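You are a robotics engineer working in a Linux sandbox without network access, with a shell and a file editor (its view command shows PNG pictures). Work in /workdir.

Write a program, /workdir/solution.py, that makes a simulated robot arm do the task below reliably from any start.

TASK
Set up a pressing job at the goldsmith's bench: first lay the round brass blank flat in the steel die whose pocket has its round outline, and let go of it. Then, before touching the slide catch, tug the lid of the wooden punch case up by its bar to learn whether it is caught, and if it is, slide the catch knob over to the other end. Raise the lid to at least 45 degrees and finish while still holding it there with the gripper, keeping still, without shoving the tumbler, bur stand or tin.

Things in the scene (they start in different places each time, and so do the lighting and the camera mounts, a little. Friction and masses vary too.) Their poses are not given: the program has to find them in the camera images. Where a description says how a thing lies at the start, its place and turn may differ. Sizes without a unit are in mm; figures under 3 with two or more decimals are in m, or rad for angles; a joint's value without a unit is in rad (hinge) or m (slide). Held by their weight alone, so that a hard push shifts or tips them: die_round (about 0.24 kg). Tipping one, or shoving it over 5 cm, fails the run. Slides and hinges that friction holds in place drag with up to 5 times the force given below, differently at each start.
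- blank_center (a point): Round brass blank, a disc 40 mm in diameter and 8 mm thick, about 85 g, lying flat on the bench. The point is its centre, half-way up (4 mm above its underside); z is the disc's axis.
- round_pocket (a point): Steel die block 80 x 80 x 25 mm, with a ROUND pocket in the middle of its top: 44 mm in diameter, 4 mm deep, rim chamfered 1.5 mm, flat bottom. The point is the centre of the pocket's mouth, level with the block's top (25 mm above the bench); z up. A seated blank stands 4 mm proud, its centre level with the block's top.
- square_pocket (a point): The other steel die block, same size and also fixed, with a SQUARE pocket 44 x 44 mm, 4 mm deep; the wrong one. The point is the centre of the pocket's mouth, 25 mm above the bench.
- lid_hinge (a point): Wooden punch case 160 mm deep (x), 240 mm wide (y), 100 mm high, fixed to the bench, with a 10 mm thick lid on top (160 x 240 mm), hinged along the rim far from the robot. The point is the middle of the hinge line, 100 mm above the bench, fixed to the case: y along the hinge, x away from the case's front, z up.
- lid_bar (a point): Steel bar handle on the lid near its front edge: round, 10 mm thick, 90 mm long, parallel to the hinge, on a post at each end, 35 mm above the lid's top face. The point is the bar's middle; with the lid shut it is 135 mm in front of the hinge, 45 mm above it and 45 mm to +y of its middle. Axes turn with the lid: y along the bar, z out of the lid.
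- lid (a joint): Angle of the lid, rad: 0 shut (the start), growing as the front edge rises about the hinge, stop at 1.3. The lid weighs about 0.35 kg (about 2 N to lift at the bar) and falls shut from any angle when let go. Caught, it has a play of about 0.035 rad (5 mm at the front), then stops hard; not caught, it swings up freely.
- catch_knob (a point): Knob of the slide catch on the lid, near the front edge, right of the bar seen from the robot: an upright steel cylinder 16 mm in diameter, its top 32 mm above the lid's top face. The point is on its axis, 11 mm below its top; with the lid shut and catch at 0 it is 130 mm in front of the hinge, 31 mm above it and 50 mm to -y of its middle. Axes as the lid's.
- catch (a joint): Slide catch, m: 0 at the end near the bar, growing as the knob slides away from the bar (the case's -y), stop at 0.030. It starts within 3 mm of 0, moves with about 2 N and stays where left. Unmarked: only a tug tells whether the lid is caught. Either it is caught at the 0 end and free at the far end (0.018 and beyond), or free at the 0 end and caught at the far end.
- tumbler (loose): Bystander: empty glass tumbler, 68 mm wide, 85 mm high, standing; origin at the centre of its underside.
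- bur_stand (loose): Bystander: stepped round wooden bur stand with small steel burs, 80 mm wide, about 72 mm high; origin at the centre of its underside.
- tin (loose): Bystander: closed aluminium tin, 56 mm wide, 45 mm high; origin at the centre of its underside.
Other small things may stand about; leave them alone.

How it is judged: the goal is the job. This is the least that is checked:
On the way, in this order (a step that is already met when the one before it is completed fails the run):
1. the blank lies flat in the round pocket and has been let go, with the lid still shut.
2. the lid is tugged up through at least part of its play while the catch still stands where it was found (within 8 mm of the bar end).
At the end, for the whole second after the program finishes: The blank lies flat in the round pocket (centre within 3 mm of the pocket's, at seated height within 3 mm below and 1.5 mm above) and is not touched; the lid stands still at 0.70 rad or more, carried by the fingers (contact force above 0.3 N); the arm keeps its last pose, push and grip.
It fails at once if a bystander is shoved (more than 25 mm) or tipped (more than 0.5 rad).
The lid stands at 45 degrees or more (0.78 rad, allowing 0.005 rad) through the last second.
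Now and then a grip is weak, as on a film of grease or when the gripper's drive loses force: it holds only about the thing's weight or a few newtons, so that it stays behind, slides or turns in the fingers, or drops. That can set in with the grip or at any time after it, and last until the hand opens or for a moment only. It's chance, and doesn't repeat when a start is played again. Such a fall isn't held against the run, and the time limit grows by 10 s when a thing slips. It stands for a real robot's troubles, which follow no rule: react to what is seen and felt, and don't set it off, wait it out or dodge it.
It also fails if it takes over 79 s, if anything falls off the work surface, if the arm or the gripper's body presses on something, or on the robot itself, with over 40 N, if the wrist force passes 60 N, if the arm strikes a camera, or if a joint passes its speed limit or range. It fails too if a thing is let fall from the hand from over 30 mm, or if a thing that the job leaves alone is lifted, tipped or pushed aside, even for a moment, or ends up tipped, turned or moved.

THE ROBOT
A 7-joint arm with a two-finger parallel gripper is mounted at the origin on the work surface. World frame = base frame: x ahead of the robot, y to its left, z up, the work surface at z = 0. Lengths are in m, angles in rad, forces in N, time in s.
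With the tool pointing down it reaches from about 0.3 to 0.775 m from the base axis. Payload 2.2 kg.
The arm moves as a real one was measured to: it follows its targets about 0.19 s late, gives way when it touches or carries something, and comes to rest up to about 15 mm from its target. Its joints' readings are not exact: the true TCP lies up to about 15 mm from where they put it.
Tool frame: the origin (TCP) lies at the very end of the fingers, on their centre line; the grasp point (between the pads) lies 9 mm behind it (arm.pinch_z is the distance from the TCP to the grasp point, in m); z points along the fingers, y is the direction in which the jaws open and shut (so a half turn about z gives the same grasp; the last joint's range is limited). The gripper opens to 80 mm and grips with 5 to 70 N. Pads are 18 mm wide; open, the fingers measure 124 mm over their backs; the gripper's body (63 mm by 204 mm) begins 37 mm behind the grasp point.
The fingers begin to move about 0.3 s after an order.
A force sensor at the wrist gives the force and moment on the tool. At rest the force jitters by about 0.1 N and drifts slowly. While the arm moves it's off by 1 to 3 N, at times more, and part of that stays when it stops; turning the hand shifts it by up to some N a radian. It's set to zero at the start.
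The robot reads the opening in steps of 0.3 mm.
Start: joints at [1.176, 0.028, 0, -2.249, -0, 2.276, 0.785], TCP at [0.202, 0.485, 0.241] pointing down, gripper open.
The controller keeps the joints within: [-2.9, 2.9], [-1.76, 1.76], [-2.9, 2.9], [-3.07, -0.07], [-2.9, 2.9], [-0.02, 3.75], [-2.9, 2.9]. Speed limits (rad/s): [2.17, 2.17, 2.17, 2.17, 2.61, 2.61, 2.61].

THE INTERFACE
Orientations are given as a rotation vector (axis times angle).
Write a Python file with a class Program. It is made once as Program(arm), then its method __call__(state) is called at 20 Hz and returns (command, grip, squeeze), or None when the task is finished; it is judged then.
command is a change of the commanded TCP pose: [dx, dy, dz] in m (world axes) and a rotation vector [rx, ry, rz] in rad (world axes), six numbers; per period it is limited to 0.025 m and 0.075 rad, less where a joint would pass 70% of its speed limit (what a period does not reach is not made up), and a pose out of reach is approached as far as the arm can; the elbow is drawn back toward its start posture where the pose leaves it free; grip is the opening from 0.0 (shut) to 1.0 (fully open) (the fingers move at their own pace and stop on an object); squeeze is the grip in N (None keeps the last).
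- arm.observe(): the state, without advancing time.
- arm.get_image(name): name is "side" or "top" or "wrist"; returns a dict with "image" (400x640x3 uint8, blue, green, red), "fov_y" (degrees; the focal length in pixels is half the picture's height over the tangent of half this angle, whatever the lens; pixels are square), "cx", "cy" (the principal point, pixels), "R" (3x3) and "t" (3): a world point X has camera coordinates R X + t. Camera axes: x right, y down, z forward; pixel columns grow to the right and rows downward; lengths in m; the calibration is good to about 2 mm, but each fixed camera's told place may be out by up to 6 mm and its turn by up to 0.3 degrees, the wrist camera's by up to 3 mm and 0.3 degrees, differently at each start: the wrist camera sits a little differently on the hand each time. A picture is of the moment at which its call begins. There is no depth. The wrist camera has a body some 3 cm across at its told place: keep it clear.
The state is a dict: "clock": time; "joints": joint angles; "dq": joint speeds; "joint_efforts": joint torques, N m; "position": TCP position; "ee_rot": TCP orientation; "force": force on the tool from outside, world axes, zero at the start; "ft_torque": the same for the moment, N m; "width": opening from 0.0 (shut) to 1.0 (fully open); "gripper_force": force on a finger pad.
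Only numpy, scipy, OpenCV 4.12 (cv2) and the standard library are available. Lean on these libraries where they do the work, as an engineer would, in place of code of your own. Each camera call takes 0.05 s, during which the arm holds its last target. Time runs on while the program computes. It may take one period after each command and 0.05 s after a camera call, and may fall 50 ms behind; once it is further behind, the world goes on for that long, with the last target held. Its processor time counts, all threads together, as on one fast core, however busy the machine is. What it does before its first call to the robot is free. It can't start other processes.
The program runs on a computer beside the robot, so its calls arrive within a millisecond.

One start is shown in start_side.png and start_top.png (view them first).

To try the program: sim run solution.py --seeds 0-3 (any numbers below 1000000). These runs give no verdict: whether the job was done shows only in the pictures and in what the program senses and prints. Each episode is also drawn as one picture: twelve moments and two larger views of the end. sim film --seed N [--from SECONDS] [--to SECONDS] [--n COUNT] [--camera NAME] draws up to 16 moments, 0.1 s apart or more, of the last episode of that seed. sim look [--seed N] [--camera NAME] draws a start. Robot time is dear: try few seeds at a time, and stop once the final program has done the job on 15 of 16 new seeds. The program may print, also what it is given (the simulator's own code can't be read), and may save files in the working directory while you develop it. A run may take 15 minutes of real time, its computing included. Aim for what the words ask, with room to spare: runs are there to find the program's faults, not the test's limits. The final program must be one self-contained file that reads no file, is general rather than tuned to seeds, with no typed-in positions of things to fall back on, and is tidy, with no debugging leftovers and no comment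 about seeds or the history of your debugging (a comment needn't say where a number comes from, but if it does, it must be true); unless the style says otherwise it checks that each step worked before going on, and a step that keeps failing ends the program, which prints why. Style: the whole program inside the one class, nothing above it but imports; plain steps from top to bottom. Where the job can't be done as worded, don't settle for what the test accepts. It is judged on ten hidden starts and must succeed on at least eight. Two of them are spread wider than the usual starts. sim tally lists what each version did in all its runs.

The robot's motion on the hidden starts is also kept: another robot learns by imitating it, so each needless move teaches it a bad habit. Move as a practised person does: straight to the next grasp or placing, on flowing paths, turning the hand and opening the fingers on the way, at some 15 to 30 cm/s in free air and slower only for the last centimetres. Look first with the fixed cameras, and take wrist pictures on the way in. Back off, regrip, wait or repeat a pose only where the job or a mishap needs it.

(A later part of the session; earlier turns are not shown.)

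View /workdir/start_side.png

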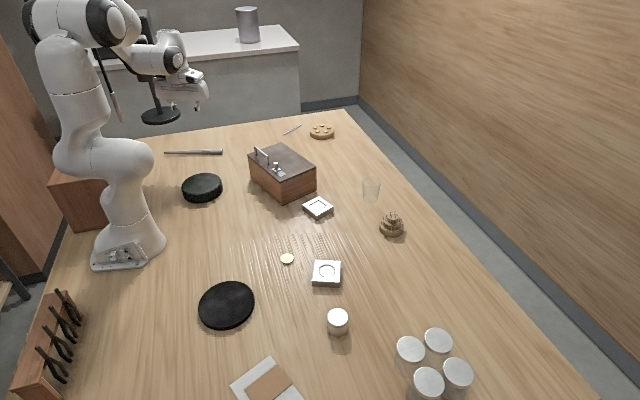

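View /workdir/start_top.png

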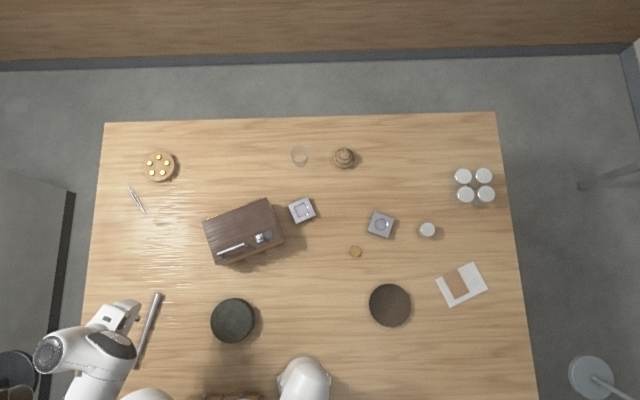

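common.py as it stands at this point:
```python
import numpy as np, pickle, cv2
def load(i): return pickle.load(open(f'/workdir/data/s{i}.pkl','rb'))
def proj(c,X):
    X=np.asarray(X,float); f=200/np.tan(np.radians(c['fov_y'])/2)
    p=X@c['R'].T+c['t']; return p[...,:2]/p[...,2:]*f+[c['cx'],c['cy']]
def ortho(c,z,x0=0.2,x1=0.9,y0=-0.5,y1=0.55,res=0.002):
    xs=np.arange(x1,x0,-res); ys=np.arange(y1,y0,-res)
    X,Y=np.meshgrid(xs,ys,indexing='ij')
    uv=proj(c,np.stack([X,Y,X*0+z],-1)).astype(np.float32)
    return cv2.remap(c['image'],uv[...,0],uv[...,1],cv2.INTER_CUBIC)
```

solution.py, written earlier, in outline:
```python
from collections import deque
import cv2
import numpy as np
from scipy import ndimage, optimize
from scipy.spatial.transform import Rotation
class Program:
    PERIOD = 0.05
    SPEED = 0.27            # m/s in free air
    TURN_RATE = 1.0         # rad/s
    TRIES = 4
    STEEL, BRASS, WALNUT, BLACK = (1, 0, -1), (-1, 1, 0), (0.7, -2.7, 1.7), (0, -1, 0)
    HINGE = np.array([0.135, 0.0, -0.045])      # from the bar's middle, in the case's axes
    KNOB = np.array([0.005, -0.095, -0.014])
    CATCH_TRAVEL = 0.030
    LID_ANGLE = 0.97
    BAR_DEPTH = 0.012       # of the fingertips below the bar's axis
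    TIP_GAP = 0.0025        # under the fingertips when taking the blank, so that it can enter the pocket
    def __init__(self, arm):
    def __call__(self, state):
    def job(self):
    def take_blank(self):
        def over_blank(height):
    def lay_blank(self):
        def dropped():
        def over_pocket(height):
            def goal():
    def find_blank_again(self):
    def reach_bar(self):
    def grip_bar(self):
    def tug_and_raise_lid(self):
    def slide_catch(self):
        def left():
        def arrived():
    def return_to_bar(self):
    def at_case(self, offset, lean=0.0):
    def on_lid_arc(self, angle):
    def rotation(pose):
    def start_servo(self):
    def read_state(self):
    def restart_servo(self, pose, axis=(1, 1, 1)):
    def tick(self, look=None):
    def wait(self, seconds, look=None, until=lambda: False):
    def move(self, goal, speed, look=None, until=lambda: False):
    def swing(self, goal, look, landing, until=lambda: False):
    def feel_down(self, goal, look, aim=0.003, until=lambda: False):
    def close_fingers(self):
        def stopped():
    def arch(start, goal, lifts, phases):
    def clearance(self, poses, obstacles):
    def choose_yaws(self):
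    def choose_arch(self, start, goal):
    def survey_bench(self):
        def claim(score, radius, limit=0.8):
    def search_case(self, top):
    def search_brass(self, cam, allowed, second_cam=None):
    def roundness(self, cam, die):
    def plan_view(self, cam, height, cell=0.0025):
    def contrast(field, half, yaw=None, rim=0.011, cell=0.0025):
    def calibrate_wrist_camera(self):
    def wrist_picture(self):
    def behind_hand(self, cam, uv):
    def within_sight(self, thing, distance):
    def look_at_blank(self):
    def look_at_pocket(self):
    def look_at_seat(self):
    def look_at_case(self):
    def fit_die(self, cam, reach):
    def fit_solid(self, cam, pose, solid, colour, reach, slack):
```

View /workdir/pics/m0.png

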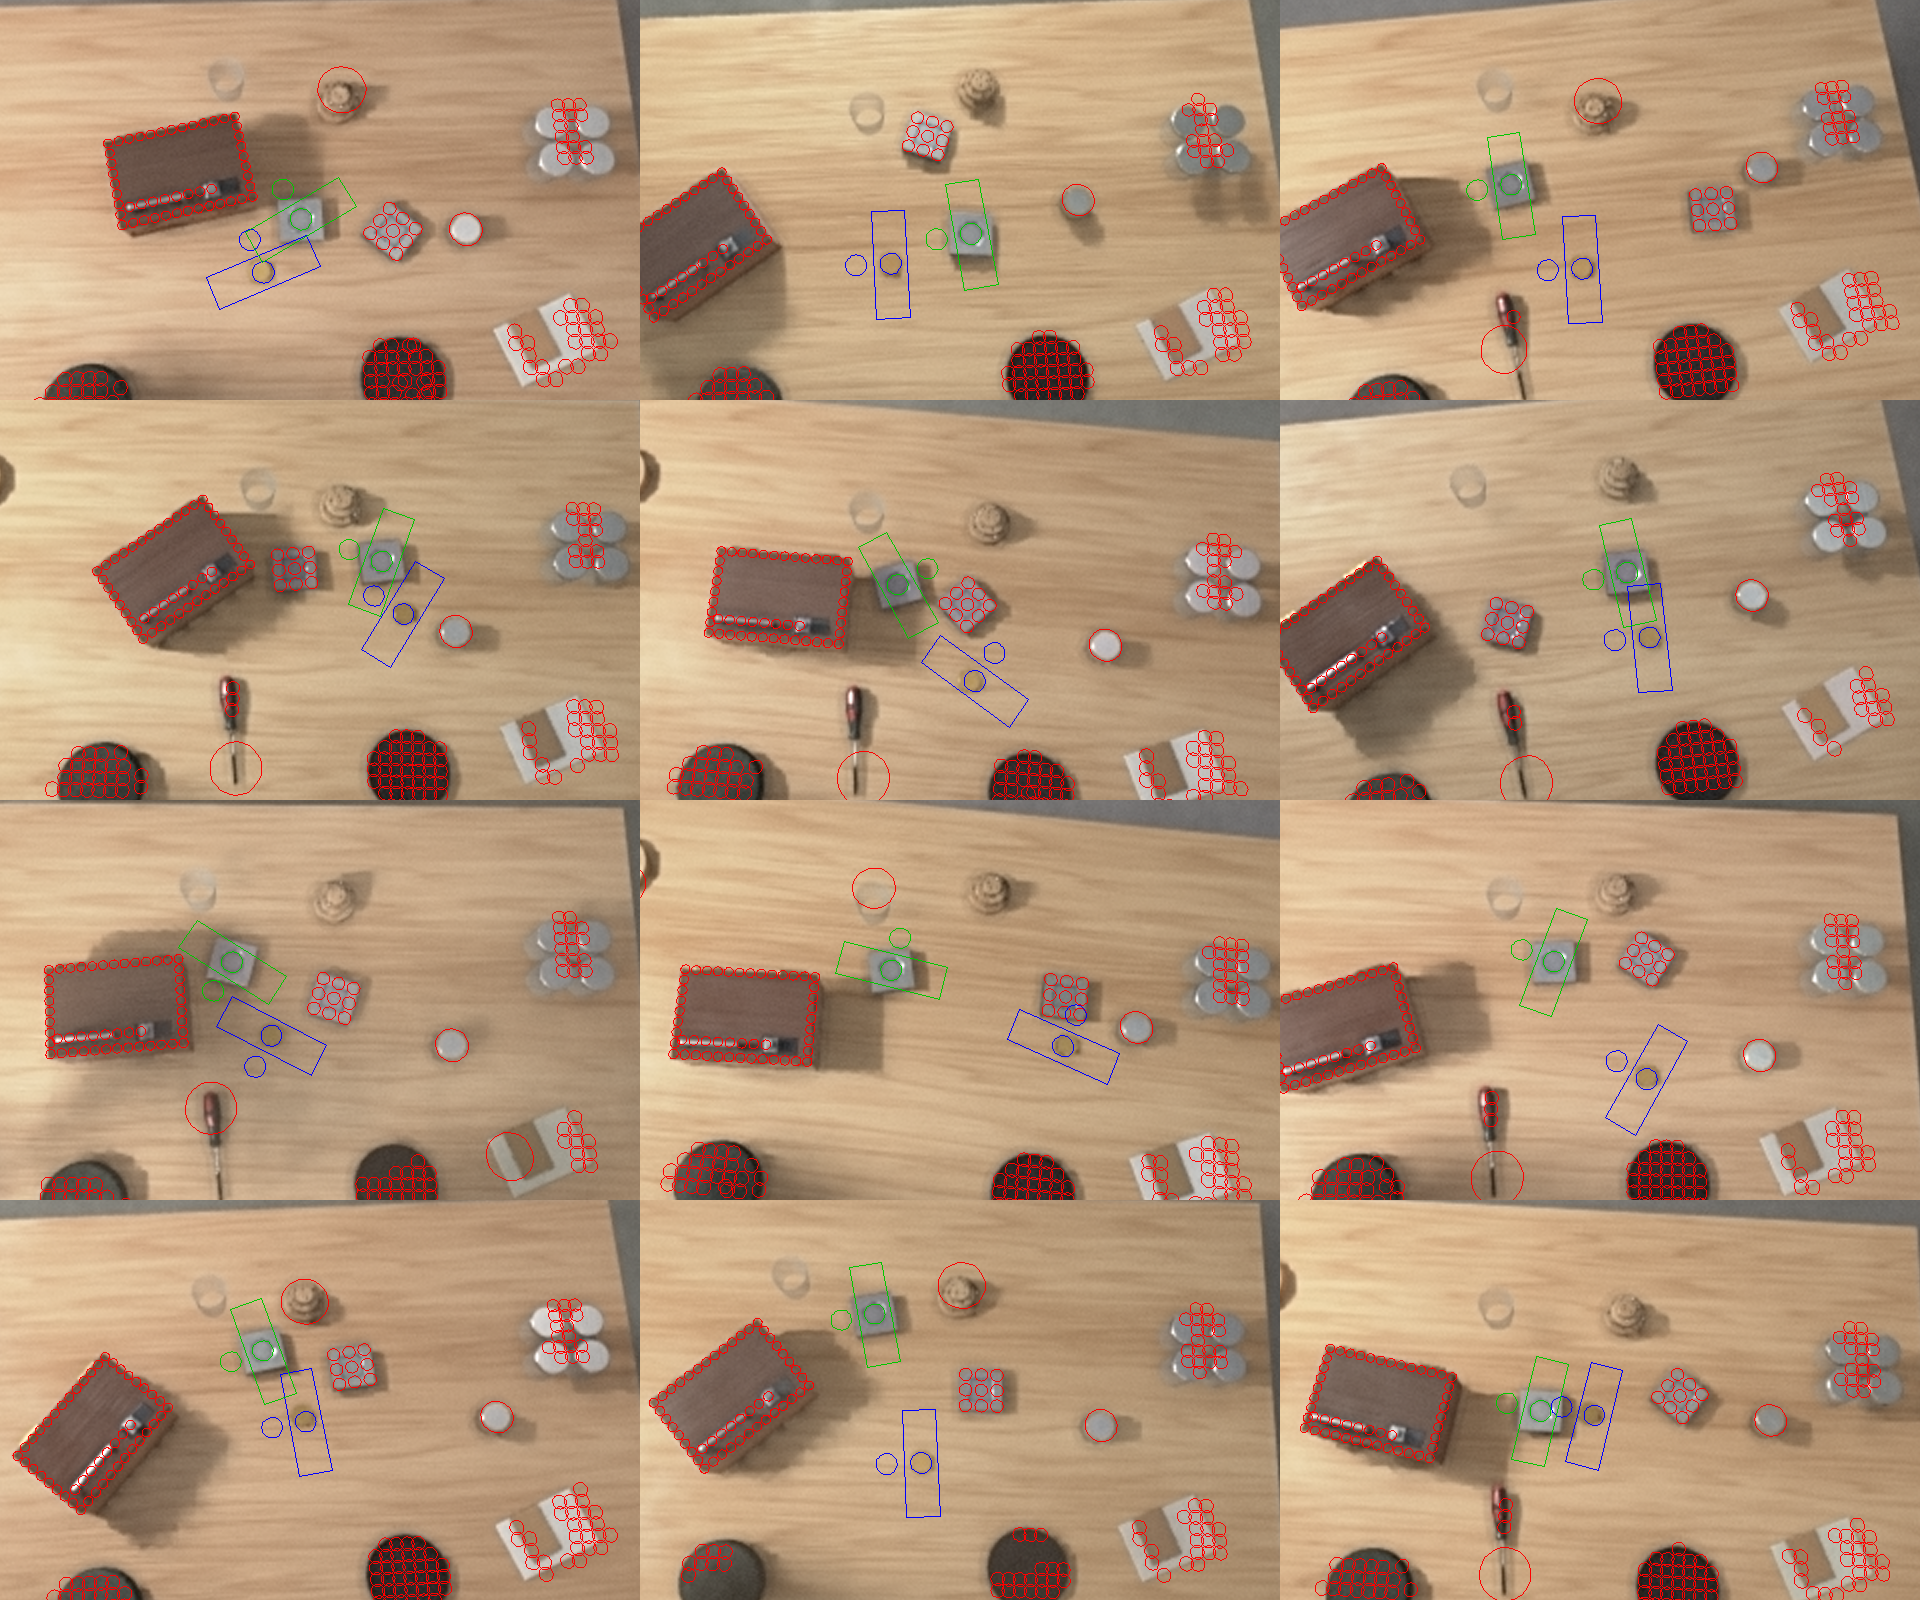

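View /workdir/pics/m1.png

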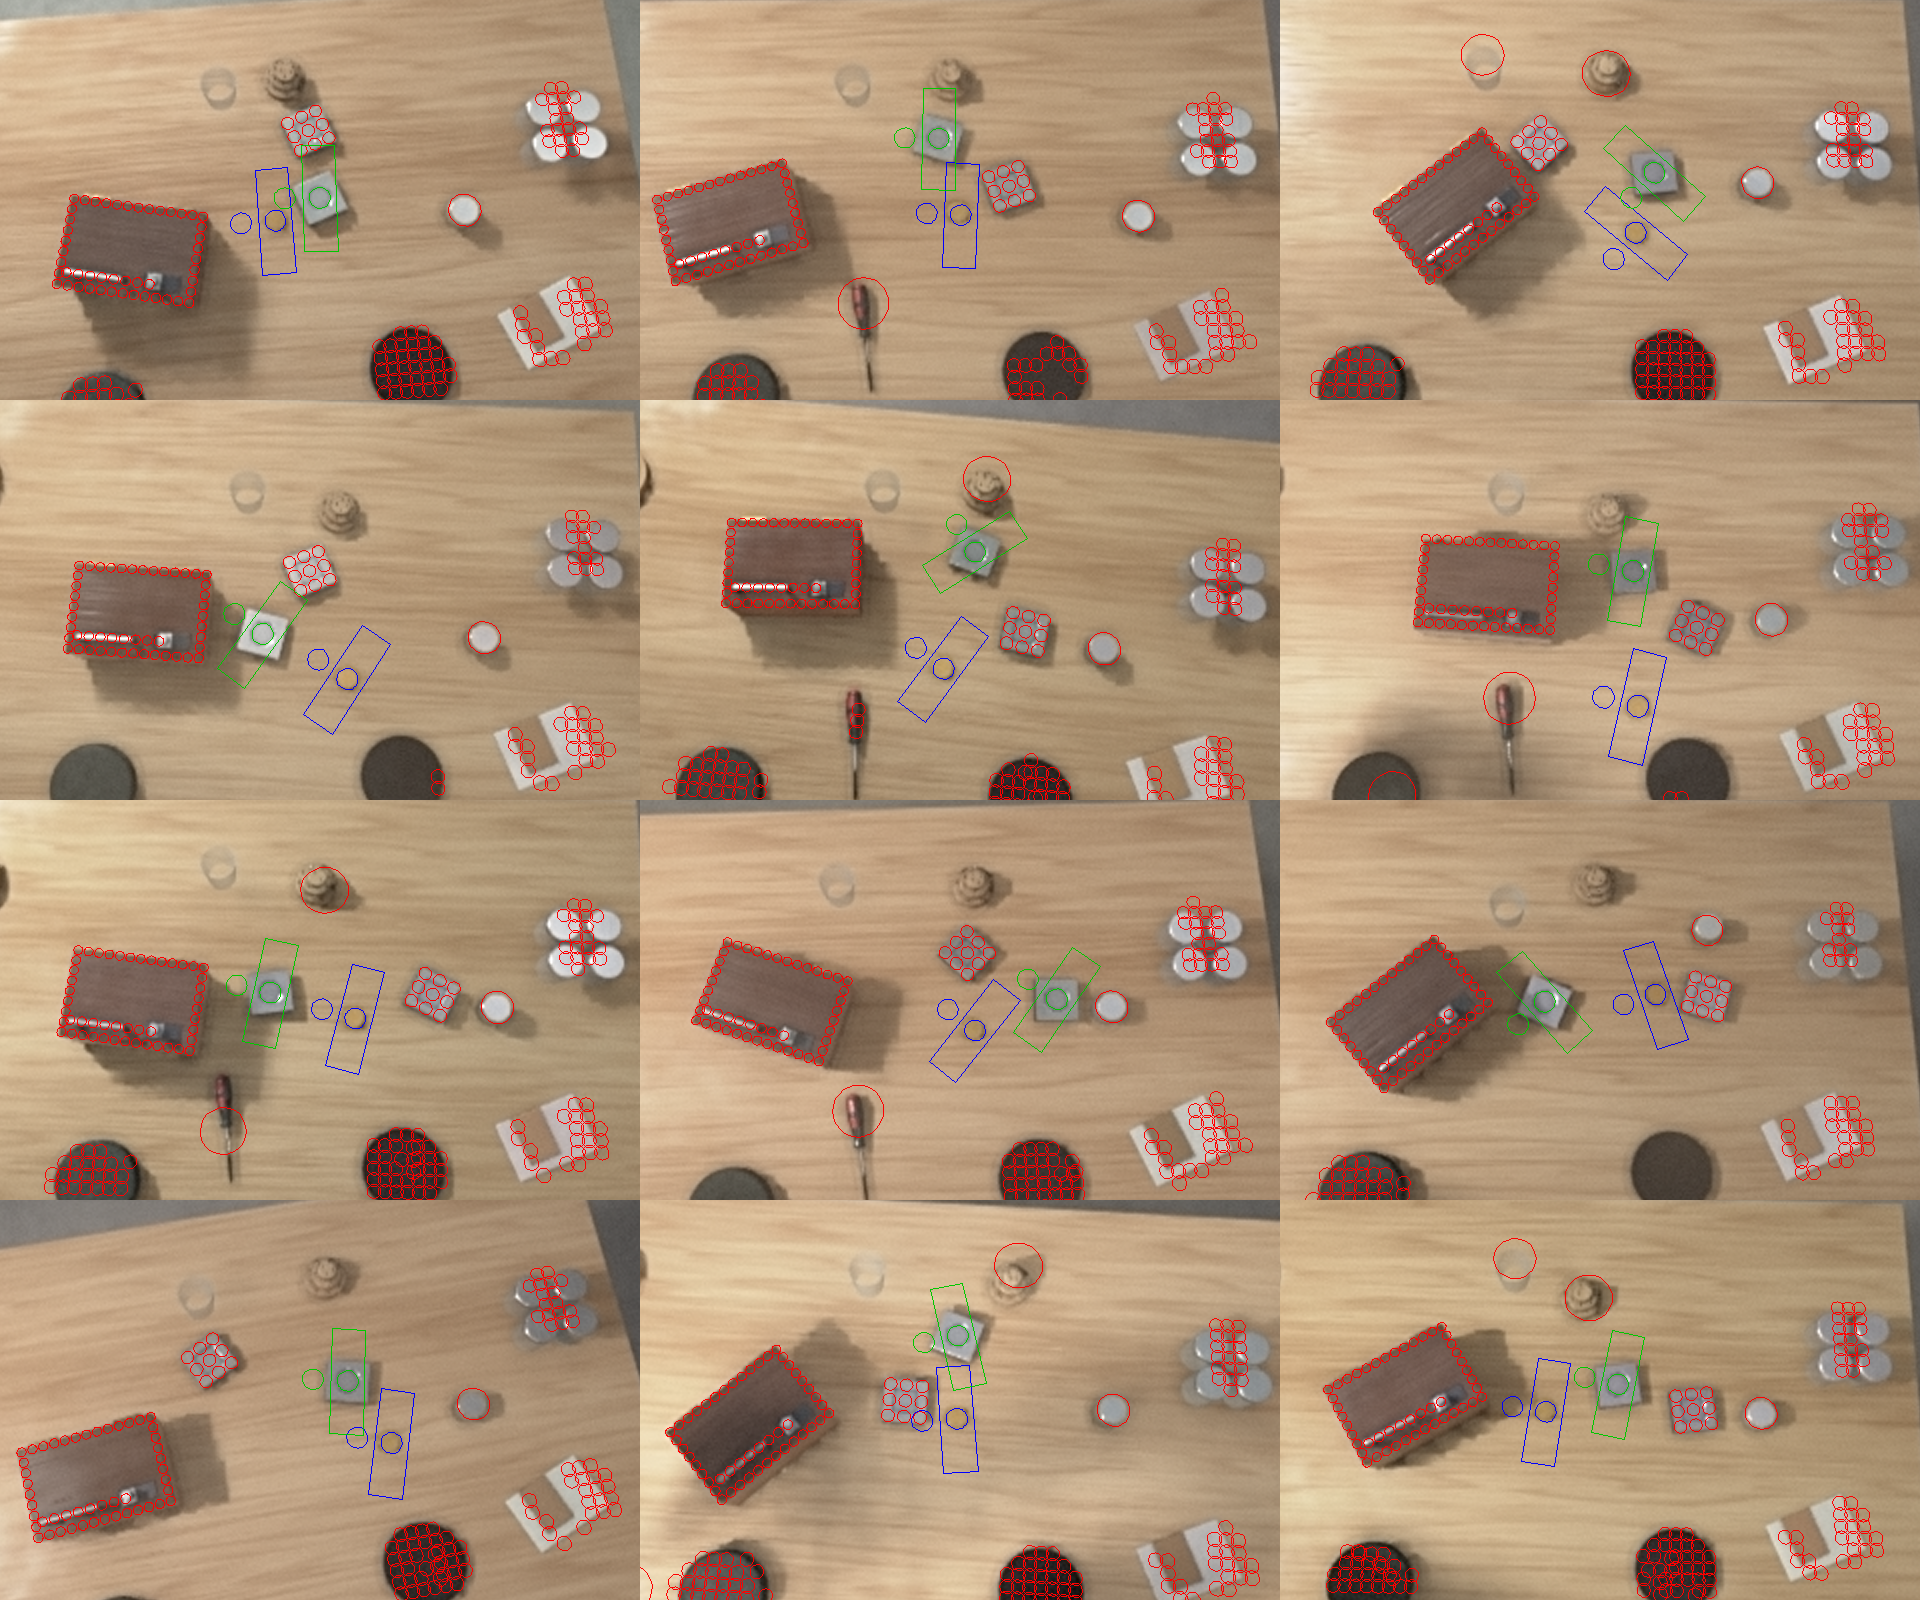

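```bash
cd /workdir; cat > t8.py <<'E'
from common import *; from solution import Program; from scipy import ndimage
p=Program(None); rows=[]
g=lambda a,s:cv2.applyColorMap(np.clip(a*s,0,255).astype(np.uint8),cv2.COLORMAP_TURBO)[::-1,::-1][:260,100:]
for i in (1,3,6,14,17,18,21,22):
    d=load(i); T=p.plan_view(d['top'],.04); S=p.plan_view(d['side'],.04)
    odd=lambda V:cv2.blur(((abs(V[1])>0.28)|(abs(V[2])>0.08)).astype(np.float32),(27,27))
    a=p.contrast(np.clip(-T[1],-.03,.15),.036,rim=.02); b=p.contrast(np.clip(-S[1],-.03,.15),.036,rim=.02)
    tex=lambda l:np.minimum(abs(cv2.Sobel(l,-1,1,0)),.5)
    tT,tS=[cv2.blur(tex(V[3]),(21,21)) for V in (T,S)]
    ok=np.clip(1-odd(T)*8,0,1)
    rows.append(np.hstack([g(np.minimum(a,1.5*b)*ok,4000),g(a*ok,4000),g(np.minimum(tT,tS)*ok,700),g(tT*ok,700)]))
cv2.imwrite('pics/a.png',np.vstack(rows))
E
python3 t8.py
```

View /workdir/pics/a.png

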